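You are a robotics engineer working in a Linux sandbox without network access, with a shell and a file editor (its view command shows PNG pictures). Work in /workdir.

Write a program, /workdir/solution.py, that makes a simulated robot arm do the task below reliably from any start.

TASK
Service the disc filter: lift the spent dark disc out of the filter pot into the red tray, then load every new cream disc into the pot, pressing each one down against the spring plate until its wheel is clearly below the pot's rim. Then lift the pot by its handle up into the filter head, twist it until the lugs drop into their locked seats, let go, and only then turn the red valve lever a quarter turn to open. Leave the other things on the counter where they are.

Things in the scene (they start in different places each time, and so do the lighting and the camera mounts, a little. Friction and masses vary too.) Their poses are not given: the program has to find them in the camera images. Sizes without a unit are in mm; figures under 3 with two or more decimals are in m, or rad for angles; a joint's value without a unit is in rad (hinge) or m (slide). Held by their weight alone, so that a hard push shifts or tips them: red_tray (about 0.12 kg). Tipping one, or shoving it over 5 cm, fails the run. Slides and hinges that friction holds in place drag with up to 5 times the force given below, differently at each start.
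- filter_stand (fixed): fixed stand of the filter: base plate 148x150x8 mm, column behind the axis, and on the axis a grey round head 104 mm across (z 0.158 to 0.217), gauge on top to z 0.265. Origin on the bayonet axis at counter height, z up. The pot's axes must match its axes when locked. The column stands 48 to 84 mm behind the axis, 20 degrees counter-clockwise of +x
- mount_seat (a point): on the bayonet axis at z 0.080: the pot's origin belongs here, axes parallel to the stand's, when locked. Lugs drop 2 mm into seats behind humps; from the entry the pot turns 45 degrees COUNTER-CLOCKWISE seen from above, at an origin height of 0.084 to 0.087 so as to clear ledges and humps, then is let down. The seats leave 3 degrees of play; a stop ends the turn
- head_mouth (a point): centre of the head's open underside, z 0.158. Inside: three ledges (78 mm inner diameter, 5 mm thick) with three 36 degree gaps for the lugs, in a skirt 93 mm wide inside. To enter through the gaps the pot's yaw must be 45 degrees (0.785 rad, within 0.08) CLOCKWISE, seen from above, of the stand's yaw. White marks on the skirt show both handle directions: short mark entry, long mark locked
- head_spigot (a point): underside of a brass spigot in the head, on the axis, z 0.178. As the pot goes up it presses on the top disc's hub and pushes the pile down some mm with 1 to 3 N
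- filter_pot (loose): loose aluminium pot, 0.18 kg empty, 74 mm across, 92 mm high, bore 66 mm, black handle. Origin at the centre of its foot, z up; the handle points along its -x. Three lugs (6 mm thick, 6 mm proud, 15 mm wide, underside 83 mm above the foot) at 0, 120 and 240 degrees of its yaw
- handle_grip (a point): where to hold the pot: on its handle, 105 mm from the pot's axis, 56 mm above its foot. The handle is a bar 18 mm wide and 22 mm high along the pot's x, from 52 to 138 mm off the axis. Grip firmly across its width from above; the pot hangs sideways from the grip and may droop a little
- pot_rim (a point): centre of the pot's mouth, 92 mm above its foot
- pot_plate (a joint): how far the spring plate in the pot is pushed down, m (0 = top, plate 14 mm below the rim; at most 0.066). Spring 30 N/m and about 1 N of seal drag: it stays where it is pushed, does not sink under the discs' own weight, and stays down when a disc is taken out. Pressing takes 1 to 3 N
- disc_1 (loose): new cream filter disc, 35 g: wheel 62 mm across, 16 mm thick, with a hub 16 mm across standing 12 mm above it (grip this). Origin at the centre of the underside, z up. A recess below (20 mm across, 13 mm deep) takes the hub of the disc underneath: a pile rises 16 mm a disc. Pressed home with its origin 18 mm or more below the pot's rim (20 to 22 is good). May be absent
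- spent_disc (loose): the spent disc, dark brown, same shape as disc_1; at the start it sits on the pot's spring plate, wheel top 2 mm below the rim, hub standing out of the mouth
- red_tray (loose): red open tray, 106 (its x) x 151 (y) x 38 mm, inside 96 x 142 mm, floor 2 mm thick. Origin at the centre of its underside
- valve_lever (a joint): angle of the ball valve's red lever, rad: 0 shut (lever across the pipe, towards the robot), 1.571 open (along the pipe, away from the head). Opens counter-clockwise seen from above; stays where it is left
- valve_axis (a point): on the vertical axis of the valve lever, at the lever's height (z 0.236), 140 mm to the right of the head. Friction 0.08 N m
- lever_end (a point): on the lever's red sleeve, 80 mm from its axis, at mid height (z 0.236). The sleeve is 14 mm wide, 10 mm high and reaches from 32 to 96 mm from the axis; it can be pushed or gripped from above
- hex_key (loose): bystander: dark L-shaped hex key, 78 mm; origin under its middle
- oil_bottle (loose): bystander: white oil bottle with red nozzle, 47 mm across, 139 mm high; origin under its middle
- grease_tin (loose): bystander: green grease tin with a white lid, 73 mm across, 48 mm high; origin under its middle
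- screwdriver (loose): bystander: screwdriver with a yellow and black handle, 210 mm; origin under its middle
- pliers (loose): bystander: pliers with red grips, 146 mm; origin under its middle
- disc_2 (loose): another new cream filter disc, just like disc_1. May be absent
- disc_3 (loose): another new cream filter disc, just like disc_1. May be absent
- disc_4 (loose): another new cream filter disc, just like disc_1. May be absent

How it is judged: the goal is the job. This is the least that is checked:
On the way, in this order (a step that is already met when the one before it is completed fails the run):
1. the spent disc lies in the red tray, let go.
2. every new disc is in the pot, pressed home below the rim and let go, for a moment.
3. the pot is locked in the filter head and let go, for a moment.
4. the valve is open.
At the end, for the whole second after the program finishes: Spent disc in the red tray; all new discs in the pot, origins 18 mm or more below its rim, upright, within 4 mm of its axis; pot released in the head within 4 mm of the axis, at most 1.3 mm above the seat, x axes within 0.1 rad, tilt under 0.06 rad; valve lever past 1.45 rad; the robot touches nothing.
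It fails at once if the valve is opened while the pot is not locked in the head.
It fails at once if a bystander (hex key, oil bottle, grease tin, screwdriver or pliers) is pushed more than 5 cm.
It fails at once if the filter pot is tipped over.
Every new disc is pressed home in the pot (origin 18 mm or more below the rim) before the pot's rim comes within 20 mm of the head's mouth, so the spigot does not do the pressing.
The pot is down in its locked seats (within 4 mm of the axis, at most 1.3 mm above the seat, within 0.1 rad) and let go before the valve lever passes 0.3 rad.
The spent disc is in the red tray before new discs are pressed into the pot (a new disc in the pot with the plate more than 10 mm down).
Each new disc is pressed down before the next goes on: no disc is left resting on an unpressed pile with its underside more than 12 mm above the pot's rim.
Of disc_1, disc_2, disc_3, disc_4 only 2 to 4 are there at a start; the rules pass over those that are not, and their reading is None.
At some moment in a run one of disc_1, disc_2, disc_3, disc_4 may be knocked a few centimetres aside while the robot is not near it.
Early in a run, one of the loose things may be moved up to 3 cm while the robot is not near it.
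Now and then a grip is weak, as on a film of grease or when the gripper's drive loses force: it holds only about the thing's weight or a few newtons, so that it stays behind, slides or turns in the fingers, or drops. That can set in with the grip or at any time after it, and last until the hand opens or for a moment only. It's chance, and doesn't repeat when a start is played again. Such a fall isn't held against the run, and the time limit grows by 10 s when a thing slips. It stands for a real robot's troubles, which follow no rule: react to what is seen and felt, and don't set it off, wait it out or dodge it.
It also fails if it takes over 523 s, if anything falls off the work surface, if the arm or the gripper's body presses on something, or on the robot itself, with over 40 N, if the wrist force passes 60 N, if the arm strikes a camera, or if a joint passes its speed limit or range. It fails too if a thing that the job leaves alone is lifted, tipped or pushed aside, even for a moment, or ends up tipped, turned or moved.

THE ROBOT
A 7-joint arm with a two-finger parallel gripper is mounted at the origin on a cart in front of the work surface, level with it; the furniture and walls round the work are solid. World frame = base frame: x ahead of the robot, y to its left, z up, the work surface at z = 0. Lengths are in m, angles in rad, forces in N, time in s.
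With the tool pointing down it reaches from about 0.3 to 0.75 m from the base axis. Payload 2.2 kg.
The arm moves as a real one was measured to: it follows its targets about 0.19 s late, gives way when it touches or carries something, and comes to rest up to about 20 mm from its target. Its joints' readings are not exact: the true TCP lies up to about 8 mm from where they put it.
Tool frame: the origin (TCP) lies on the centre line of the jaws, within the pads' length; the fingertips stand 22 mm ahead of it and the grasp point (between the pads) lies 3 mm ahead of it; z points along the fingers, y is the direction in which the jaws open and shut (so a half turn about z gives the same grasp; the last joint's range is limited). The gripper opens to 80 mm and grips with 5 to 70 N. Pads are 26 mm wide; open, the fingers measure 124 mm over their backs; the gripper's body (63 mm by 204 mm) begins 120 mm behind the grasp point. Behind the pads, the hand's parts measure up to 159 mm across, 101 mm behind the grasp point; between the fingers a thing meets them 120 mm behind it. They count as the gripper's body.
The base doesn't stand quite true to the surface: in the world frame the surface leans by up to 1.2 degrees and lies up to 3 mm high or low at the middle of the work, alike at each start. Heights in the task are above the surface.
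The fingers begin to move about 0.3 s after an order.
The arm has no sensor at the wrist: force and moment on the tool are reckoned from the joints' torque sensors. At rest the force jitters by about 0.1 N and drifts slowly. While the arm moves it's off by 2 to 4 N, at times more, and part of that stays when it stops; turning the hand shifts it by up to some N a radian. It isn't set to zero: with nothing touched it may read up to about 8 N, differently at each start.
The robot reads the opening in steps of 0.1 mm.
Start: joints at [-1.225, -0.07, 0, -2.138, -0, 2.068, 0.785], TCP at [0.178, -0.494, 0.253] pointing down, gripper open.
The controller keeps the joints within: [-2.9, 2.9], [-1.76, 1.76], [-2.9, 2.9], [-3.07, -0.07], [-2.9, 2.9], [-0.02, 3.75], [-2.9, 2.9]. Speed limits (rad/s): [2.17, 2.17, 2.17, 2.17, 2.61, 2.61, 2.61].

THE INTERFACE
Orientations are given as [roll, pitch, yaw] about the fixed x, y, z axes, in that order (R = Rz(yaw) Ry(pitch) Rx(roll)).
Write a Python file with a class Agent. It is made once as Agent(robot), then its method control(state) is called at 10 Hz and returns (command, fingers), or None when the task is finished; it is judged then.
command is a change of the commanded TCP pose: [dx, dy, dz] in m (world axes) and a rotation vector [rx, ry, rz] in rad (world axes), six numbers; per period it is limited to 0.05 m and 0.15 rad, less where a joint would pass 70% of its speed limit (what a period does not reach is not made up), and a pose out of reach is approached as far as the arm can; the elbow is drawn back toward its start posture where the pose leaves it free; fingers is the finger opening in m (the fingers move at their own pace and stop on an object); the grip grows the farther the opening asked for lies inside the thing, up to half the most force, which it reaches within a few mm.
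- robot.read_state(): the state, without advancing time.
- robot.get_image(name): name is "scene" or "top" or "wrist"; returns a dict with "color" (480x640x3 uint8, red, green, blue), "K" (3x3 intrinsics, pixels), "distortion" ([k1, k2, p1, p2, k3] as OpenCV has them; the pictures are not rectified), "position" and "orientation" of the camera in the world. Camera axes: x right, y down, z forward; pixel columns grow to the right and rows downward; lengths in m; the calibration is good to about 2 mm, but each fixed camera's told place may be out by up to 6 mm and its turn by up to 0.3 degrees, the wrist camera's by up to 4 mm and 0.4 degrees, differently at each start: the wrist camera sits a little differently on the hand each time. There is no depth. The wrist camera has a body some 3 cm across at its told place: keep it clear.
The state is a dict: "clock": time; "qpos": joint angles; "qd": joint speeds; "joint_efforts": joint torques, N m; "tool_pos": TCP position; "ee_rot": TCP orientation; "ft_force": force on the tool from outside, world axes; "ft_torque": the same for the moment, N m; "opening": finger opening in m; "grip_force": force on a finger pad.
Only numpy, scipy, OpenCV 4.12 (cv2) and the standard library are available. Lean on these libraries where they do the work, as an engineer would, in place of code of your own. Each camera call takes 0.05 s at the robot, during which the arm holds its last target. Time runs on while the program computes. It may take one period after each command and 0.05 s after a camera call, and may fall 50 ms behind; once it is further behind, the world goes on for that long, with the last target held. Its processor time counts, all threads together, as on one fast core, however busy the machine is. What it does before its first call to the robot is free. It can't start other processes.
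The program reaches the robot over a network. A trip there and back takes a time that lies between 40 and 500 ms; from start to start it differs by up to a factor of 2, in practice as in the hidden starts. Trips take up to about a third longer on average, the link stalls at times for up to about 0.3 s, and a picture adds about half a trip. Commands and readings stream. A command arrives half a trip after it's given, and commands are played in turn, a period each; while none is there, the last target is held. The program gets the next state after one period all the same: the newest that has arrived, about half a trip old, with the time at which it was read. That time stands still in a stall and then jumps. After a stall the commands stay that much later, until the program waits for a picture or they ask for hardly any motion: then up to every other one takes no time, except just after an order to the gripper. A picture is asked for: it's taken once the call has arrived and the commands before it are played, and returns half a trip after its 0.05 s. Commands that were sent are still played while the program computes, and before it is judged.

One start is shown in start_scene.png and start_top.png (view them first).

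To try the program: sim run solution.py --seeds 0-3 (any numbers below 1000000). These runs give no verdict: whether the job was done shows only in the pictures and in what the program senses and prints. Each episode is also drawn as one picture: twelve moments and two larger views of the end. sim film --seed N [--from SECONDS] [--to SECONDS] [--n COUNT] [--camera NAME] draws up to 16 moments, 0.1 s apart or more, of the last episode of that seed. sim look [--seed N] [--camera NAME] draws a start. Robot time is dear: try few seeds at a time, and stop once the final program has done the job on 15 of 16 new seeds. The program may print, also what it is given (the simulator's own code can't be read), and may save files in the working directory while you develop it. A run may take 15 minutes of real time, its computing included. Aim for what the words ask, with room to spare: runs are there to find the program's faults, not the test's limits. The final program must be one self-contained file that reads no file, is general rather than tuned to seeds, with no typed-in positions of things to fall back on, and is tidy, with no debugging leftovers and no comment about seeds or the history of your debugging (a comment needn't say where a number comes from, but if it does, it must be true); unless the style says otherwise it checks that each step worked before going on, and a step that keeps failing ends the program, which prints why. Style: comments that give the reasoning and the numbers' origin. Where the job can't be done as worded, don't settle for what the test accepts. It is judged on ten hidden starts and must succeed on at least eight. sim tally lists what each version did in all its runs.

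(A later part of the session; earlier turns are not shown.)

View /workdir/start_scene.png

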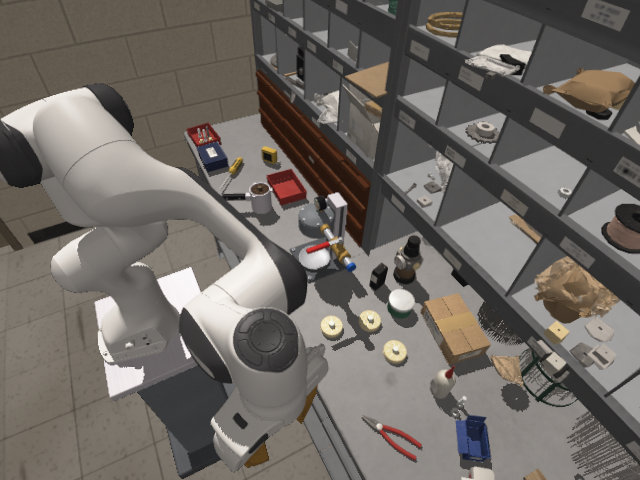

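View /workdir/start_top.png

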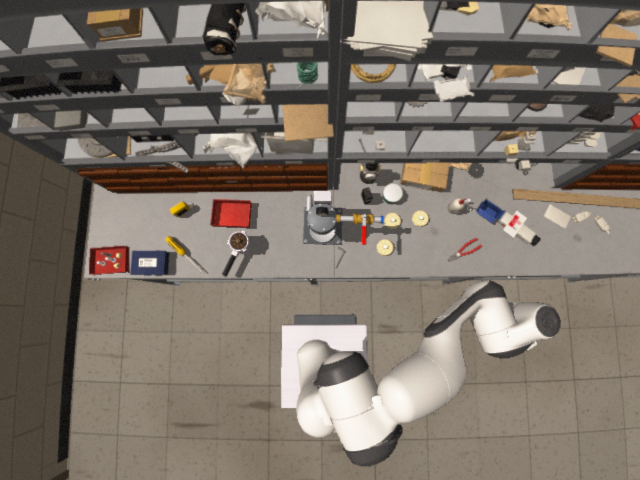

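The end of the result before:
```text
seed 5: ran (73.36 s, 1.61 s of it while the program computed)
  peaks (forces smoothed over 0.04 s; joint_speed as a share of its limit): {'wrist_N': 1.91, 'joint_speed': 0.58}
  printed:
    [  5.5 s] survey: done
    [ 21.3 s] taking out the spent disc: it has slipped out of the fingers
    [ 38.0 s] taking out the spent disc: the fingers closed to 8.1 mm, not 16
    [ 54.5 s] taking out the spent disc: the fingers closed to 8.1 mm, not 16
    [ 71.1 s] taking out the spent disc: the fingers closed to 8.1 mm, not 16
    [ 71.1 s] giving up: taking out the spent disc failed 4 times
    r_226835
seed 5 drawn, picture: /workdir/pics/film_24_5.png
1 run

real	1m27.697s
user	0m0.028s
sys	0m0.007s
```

```bash
cd /workdir; python3 dev/show.py 226835 fits 0 40;  python3 dev/show.py 226835 log 15 23 3
```

View /tmp/a.png

View /workdir/pics/film_24_5.png

```text
  0.1 finger_outline   [ 176.8 -496.4  249.2] [ 3.142  0.012 -1.229] d [-0.  -0.   1.8] 1.00 84
  5.5 stand_outline    [495.8  21.9  -0.9] [-0.008 -0.002 -0.116] d [ 0.6 -0.2 -0.9] 0.73 220
 11.0 pot_outline      [429.1 355.7   0.2] [-0.    -0.    -0.814] d [-0.  -0.4  0.2] 0.49 187
 13.0 pot_outline      [425.  360.    3.7] [ 0.    -0.    -0.817] d [-4.3  3.9  3.5] 0.53 412
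 29.4 pot_outline      [428.4 355.9   3.8] [ 0.    -0.    -0.816] d [-0.   0.   0.1] 0.54 186
 31.6 pot_outline      [425. 362.   4.] [ 0.    -0.    -0.817] d [-3.4  6.1  0.2] 0.52 411
 15.2 [428.7 356.  122.5] e [ 0.3 -0.2  8. ] [1 0 0] b [-0.1  0.4  0.5] F [ 2.6 -7.4 -0.5] 40.0 0 ke_from_pot/take/push/follow
 15.5 [428.7 356.  118.3] e [ 0.2 -0.1 11.8] [2 0 0] b [-0.1  0.4  0.3] F [ 2.6 -7.7 -0.2] 40.0 0 ke_from_pot/take/push/follow
 15.8 [428.7 356.  117.2] e [-0.1 -0.2  9.5] [2 0 0] b [-0.1  0.4  0.2] F [ 2.9 -7.5  0.4] 40.0 0 ke_from_pot/take/push/follow
 16.1 [428.7 356.  117.2] e [-0.1 -0.2  3.8] [2 0 0] b [-0.1  0.4  0.2] F [ 2.4 -6.8  0.8] 40.0 0 ke_from_pot/take/push/follow
 16.4 [428.7 356.  117.2] e [ 0.  -0.1  1.1] [ 2  0 -1] b [-0.1  0.4  0.2] F [ 3.  -7.6  0.7] 40.0 0 ke_from_pot/take/push/follow
 16.7 [428.7 356.  117.2] e [ 0.  -0.1  1.1] [ 2  0 -1] b [-0.1  0.4 -0.1] F [ 3.1 -7.7  0.6] 40.0 0 ke_from_pot/take/push/follow
 17.0 [428.7 356.  117.2] e [ 0.  -0.1  1.1] [ 2  0 -1] b [-0.1  0.4 -0.4] F [ 2.9 -7.9  0.8] 40.0 0 ke_from_pot/take/push/follow
 17.3 [428.7 356.  117.2] e [ 0.  -0.1  1.1] [ 2  0 -1] b [-0.1  0.4 -0.6] F [ 3.1 -7.7  0.9] 40.0 0 ke_from_pot/take/push/follow
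 17.6 [428.7 356.  117.2] e [ 0.1 -0.1  1.1] [ 2  0 -1] b [-0.1  0.4 -0.8] F [ 2.9 -7.8  0.6] 40.0 0 ke_from_pot/take/push/follow
 17.9 [428.7 356.  117.2] e [ 0.1 -0.1  1.1] [ 2  0 -1] b [-0.1  0.4 -1.1] F [ 3.  -7.8  0.5] 40.0 0 ke_from_pot/take/push/follow
 18.2 [428.7 356.  117.2] e [ 0. -0.  1.] [ 2  0 -1] b [-0.1  0.4 -1.2] F [ 3.  -7.9  0.7] 40.0 0 ke_from_pot/take/push/follow
 18.5 [428.7 356.  117.2] e [ 0.  -0.1  0.8] [ 2  0 -1] b [-0.1  0.4 -1.3] F [ 3.  -7.5  0.6] 40.0 0 ke_from_pot/take/push/follow
 18.8 [428.7 356.  117.2] e [ 0.  -0.1  0.6] [ 2  0 -1] b [-0.1  0.4 -1.4] F [ 2.7 -7.7  0.8] 40.0 0 om_pot/take/grip/hold/follow
 19.1 [428.7 356.  117.2] e [ 0.  -0.1  0.4] [ 2  0 -1] b [-0.1  0.4 -1.4] F [ 2.9 -7.7  1. ] 40.0 0 om_pot/take/grip/hold/follow
 19.4 [428.7 356.  117.2] e [ 0.  -0.1  0.4] [ 2  0 -1] b [-0.1  0.4 -1.5] F [ 2.9 -7.7  1. ] 39.3 0 om_pot/take/grip/hold/follow
 19.7 [428.7 356.  117.2] e [ 0.3 -0.1  0.3] [ 2 -1 -1] b [-0.1  0.5 -1.5] F [ 3.6 -7.9  1.2] 12.0 33 om_pot/take/grip/hold/follow
 20.0 [428.7 356.  117.2] e [ 0.3 -0.1  0. ] [ 2 -1 -1] b [-0.1  0.5 -1.5] F [ 3.6 -8.1  1.3] 15.3 1 om_pot/take/grip/hold/follow
 20.3 [428.7 355.9 122.6] e [ 0.3 -0.1 -5.4] [ 2 -1 -1] b [-0.  0.  0.] F [ 3.3 -8.1  1.3] 15.4 1 remove_spent/move/follow
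 20.6 [428.7 355.9 135.2] e [  0.3  -0.  -18. ] [ 1 -1 -1] b [-0.  0.  0.] F [ 3.6 -7.9  1.3] 15.4 1 remove_spent/move/follow
 20.9 [428.7 355.9 147.8] e [  0.5  -0.1 -29.6] [-1  0  0] b [-0.  0.  0.] F [ 3.2 -8.1 -0.2] 15.1 1 remove_spent/move/follow
 21.2 [428.7 355.9 153.2] e [  1.   -0.1 -26.7] [-2  1 -1] b [-0.  0.  0.] F [ 4.4 -9.2 -1.6] 14.0 1 remove_spent/move/follow
 21.5 [428.7 355.7 195.6] e [  1.6   0.3 -54.5] [-1 -1 -1] b [0. 0. 0.] F [ 5.1 -6.9 -1.1] 0.4 0 pent/park/travel/move/follow
 21.8 [428.6 355.5 282.6] e [   1.6    0.3 -131.5] [-1 -2 -1] b [0. 0. 0.] F [ 4.8 -7.2 -2.3] 0.4 0 pent/park/travel/move/follow
 22.1 [428.4 355.6 320. ] e [   1.7   -0.1 -157. ] [-4  1  0] b [0. 0. 0.] F [ 4.6 -7.3 -3.6] 0.4 0 pent/park/travel/move/follow
 22.4 [404.8 365.3 320. ] e [ 27.3  -9.1 -92.8] [ -6   2 165] b [0. 0. 0.] F [ 4.6 -7.4 -2. ] 0.4 0 pent/park/travel/move/follow
 22.7 [358.2 384.6 320. ] e [ 72.  -29.3 -12.3] [  1  -9 494] b [0. 0. 0.] F [ 4.  -6.3 -0.6] 0.4 0 pent/park/travel/move/follow
 22.9 [312.7 403.4 320. ] e [113.9 -46.1   4. ] [  3 -14 781] b [0. 0. 0.] F [ 4.8 -8.6 -0.5] 0.4 0 pent/park/travel/move/follow
```

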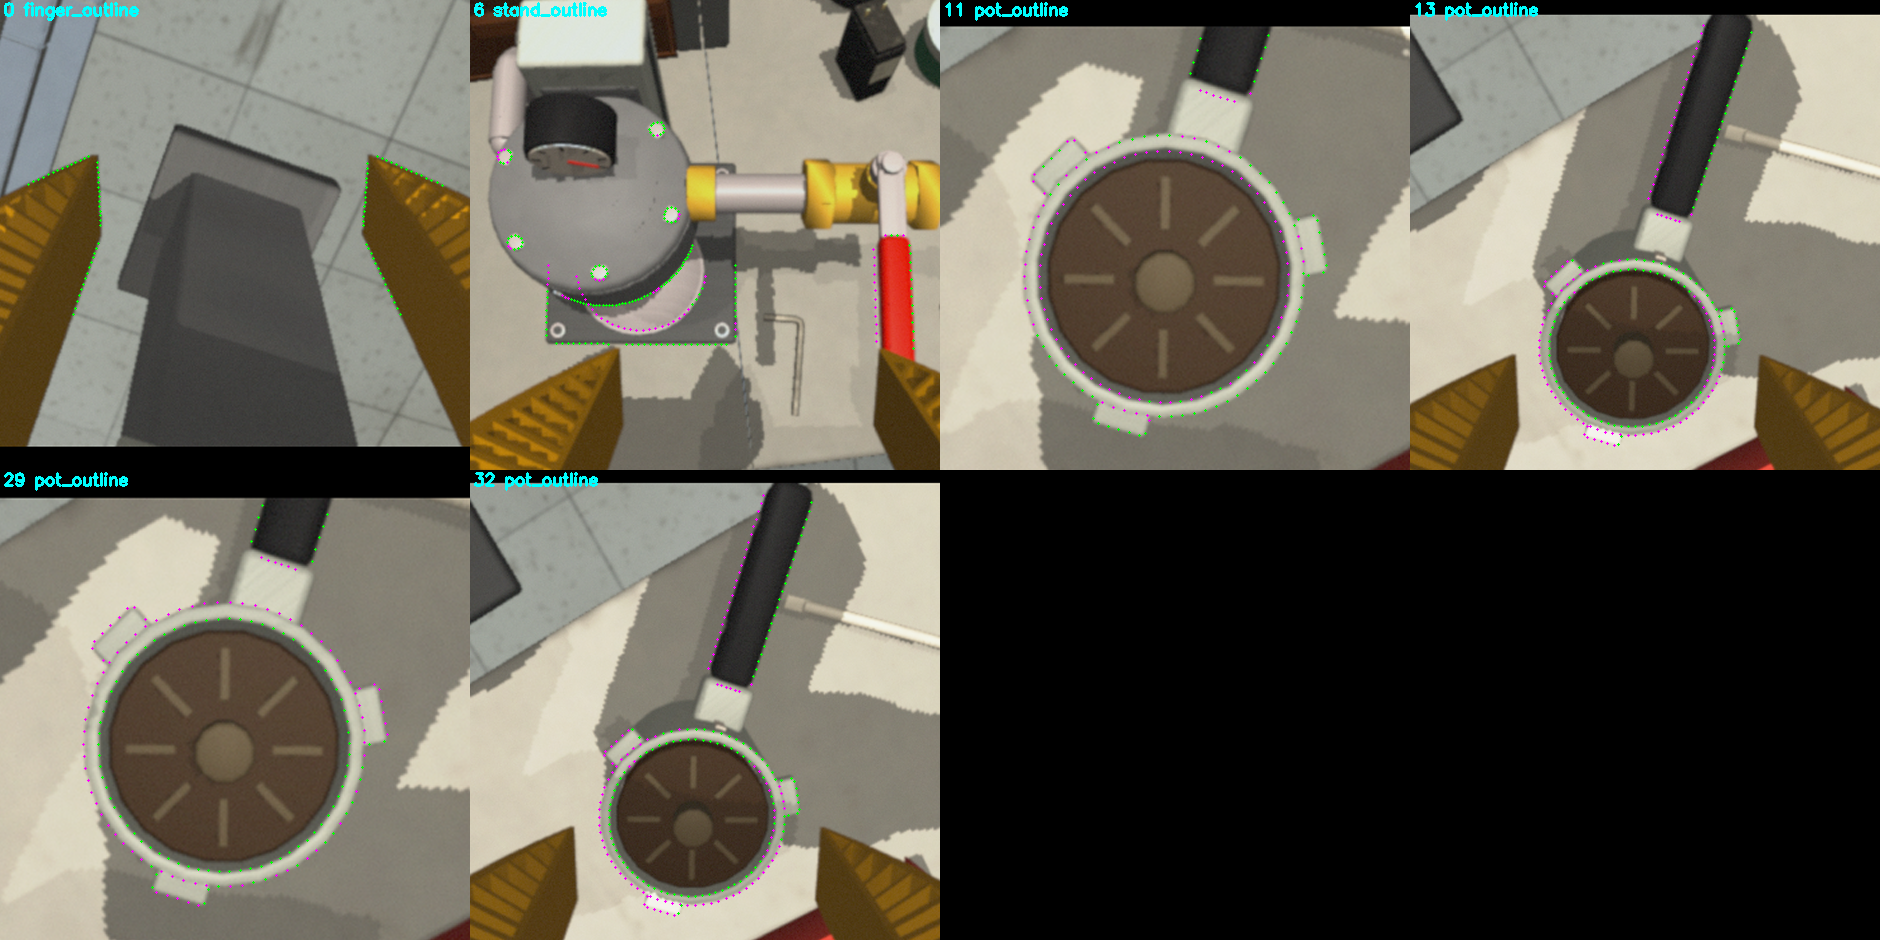

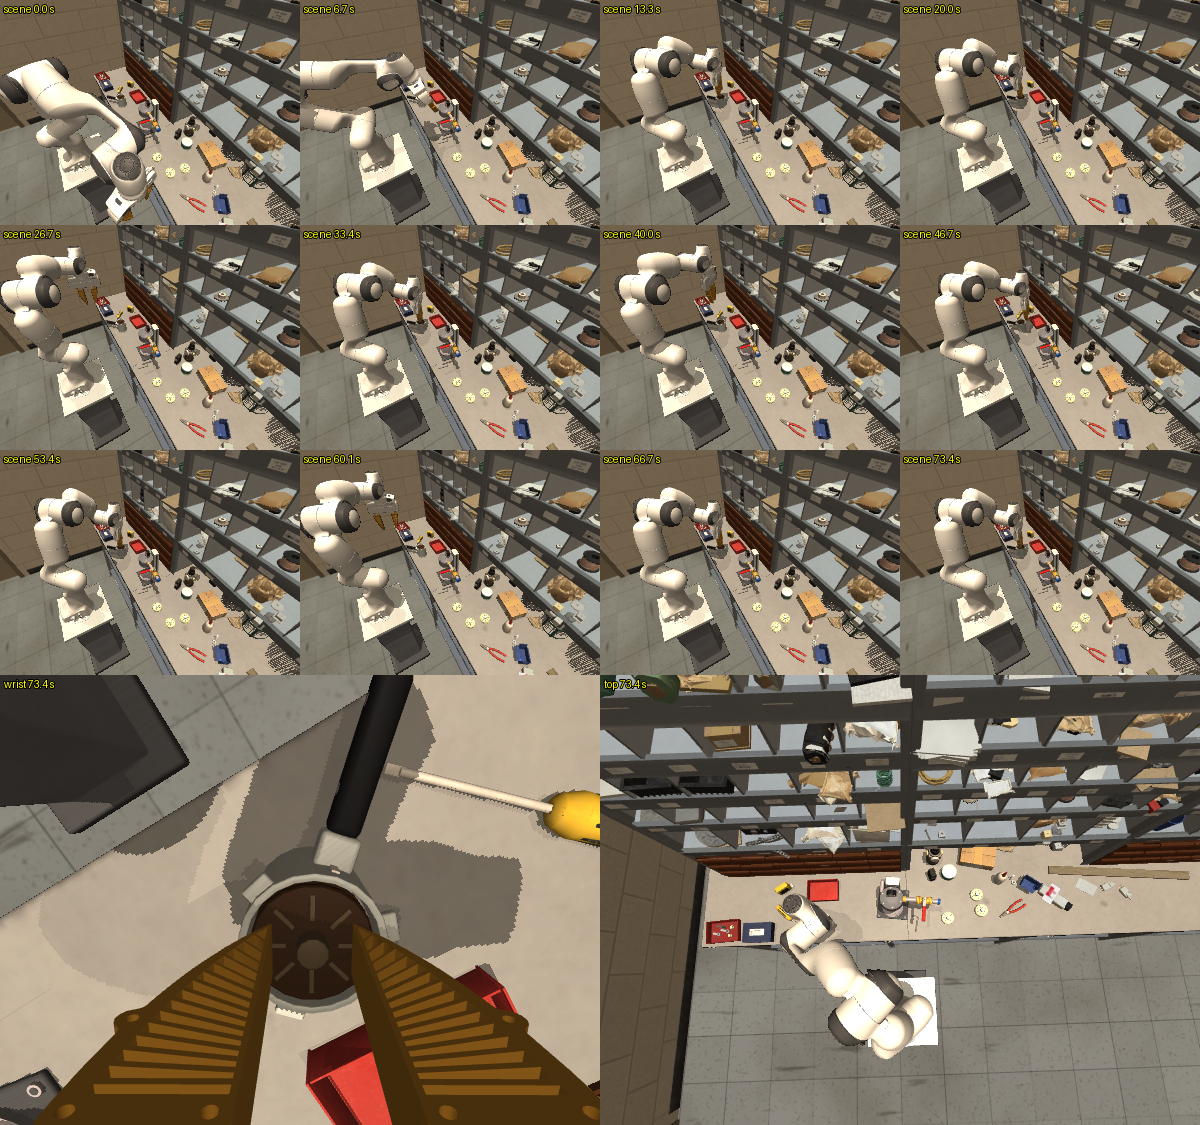

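```bash
cd /workdir; python3 dev/show.py 226835 log 36.3 38.4 1; sim film --seed 5 --from 36.2 --to 37.7 --n 6 --camera wrist
```

```text
 36.3 [428.6 356.1 117.5] e [0.2 0.1 0.6] [1 0 2] b [ 0.   0.5 -0.1] F [ 4.  -6.7  0.4] 19.3 0 om_pot/take/grip/hold/follow
 36.5 [428.6 356.1 117.5] e [0.1 0.1 0.5] [1 0 2] b [ 0.   0.5 -0.1] F [ 4.1 -6.9  0.5] 9.0 35 om_pot/take/grip/hold/follow
 36.5 [428.6 356.1 117.5] e [0.2 0.1 0.5] [1 0 2] b [ 0.   0.5 -0.1] F [ 4.2 -7.1  0.7] 8.1 35 om_pot/take/grip/hold/follow
 36.6 [428.6 356.1 117.5] e [0.2 0.1 0.5] [1 0 2] b [ 0.   0.5 -0.2] F [ 4.1 -7.   0.5] 8.1 35 om_pot/take/grip/hold/follow
 36.8 [428.6 356.1 117.5] e [0.1 0.1 0.5] [1 0 2] b [ 0.   0.5 -0.2] F [ 4.1 -6.8  0.4] 8.1 35 om_pot/take/grip/hold/follow
 36.8 [428.6 356.1 117.5] e [0.1 0.1 0.5] [1 0 2] b [ 0.   0.5 -0.2] F [ 4.2 -7.   0.5] 8.1 35 take/grip/let_go/hold/follow
 37.0 [428.6 356.1 117.5] e [0.1 0.1 0.5] [1 0 2] b [ 0.   0.5 -0.3] F [ 4.  -6.9  0.5] 8.1 35 take/grip/let_go/hold/follow
 37.0 [428.6 356.1 117.5] e [0.2 0.1 0.5] [1 0 2] b [ 0.   0.5 -0.3] F [ 3.9 -7.1  0.7] 8.1 35 take/grip/let_go/hold/follow
 37.1 [428.6 356.1 117.5] e [0.2 0.1 0.5] [1 0 2] b [ 0.   0.5 -0.3] F [ 4.2 -6.9  0.6] 8.1 35 take/grip/let_go/hold/follow
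 37.2 [428.6 356.1 117.5] e [0.2 0.1 0.5] [1 0 2] b [ 0.   0.5 -0.3] F [ 4.1 -6.9  0.5] 8.1 35 take/grip/let_go/hold/follow
 37.2 [428.6 356.1 117.5] e [0.2 0.1 0.5] [1 0 2] b [ 0.   0.5 -0.3] F [ 4.1 -6.9  0.5] 8.1 35 take/grip/let_go/hold/follow
 37.5 [428.6 356.1 117.5] e [0.2 0.1 0.5] [1 0 2] b [ 0.   0.5 -0.4] F [ 4.  -7.   0.4] 8.1 35 take/grip/let_go/hold/follow
 37.5 [428.6 356.1 117.5] e [0.2 0.1 0.5] [1 0 2] b [ 0.   0.5 -0.4] F [ 4.  -7.1  0.6] 8.1 35 take/grip/let_go/hold/follow
 37.6 [428.6 356.1 117.5] e [0.2 0.1 0.5] [1 0 2] b [ 0.   0.5 -0.4] F [ 4.  -7.2  0.6] 8.4 30 take/grip/let_go/hold/follow
 37.7 [428.6 356.1 117.5] e [0.1 0.1 0.5] [1 0 2] b [ 0.   0.5 -0.5] F [ 4.1 -7.   0.3] 17.4 0 take/grip/let_go/hold/follow
 37.9 [428.6 356.1 117.5] e [0.1 0.1 0.3] [1 0 2] b [ 0.   0.5 -0.5] F [ 4.1 -7.   0.3] 29.6 0 take/grip/let_go/hold/follow
 38.0 [428.6 356.1 124.6] e [ 0.1  0.1 -6.9] [1 0 2] b [0. 0. 0.] F [ 4.1 -7.   0.4] 38.0 0 pent/park/travel/move/follow
 38.0 [428.6 356.1 138.8] e [  0.2   0.1 -21.2] [1 0 2] b [0. 0. 0.] F [ 4.2 -6.7  0.5] 39.7 0 pent/park/travel/move/follow
 38.1 [428.6 356.1 160.1] e [  0.2   0.2 -42.5] [1 0 2] b [0. 0. 0.] F [ 4.1 -6.6  0.5] 40.0 0 pent/park/travel/move/follow
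 38.2 [428.6 356.1 187.8] e [  0.2   0.2 -70.2] [1 0 2] b [0. 0. 0.] F [ 4.2 -6.6  0.4] 40.0 0 pent/park/travel/move/follow
 38.3 [428.6 356.1 220.8] e [   0.2    0.2 -103.1] [1 0 2] b [0. 0. 0.] F [ 4.2 -6.9  0.3] 40.0 0 pent/park/travel/move/follow
picture: /workdir/pics/part_0_5.png
```

View /workdir/pics/part_0_5.png

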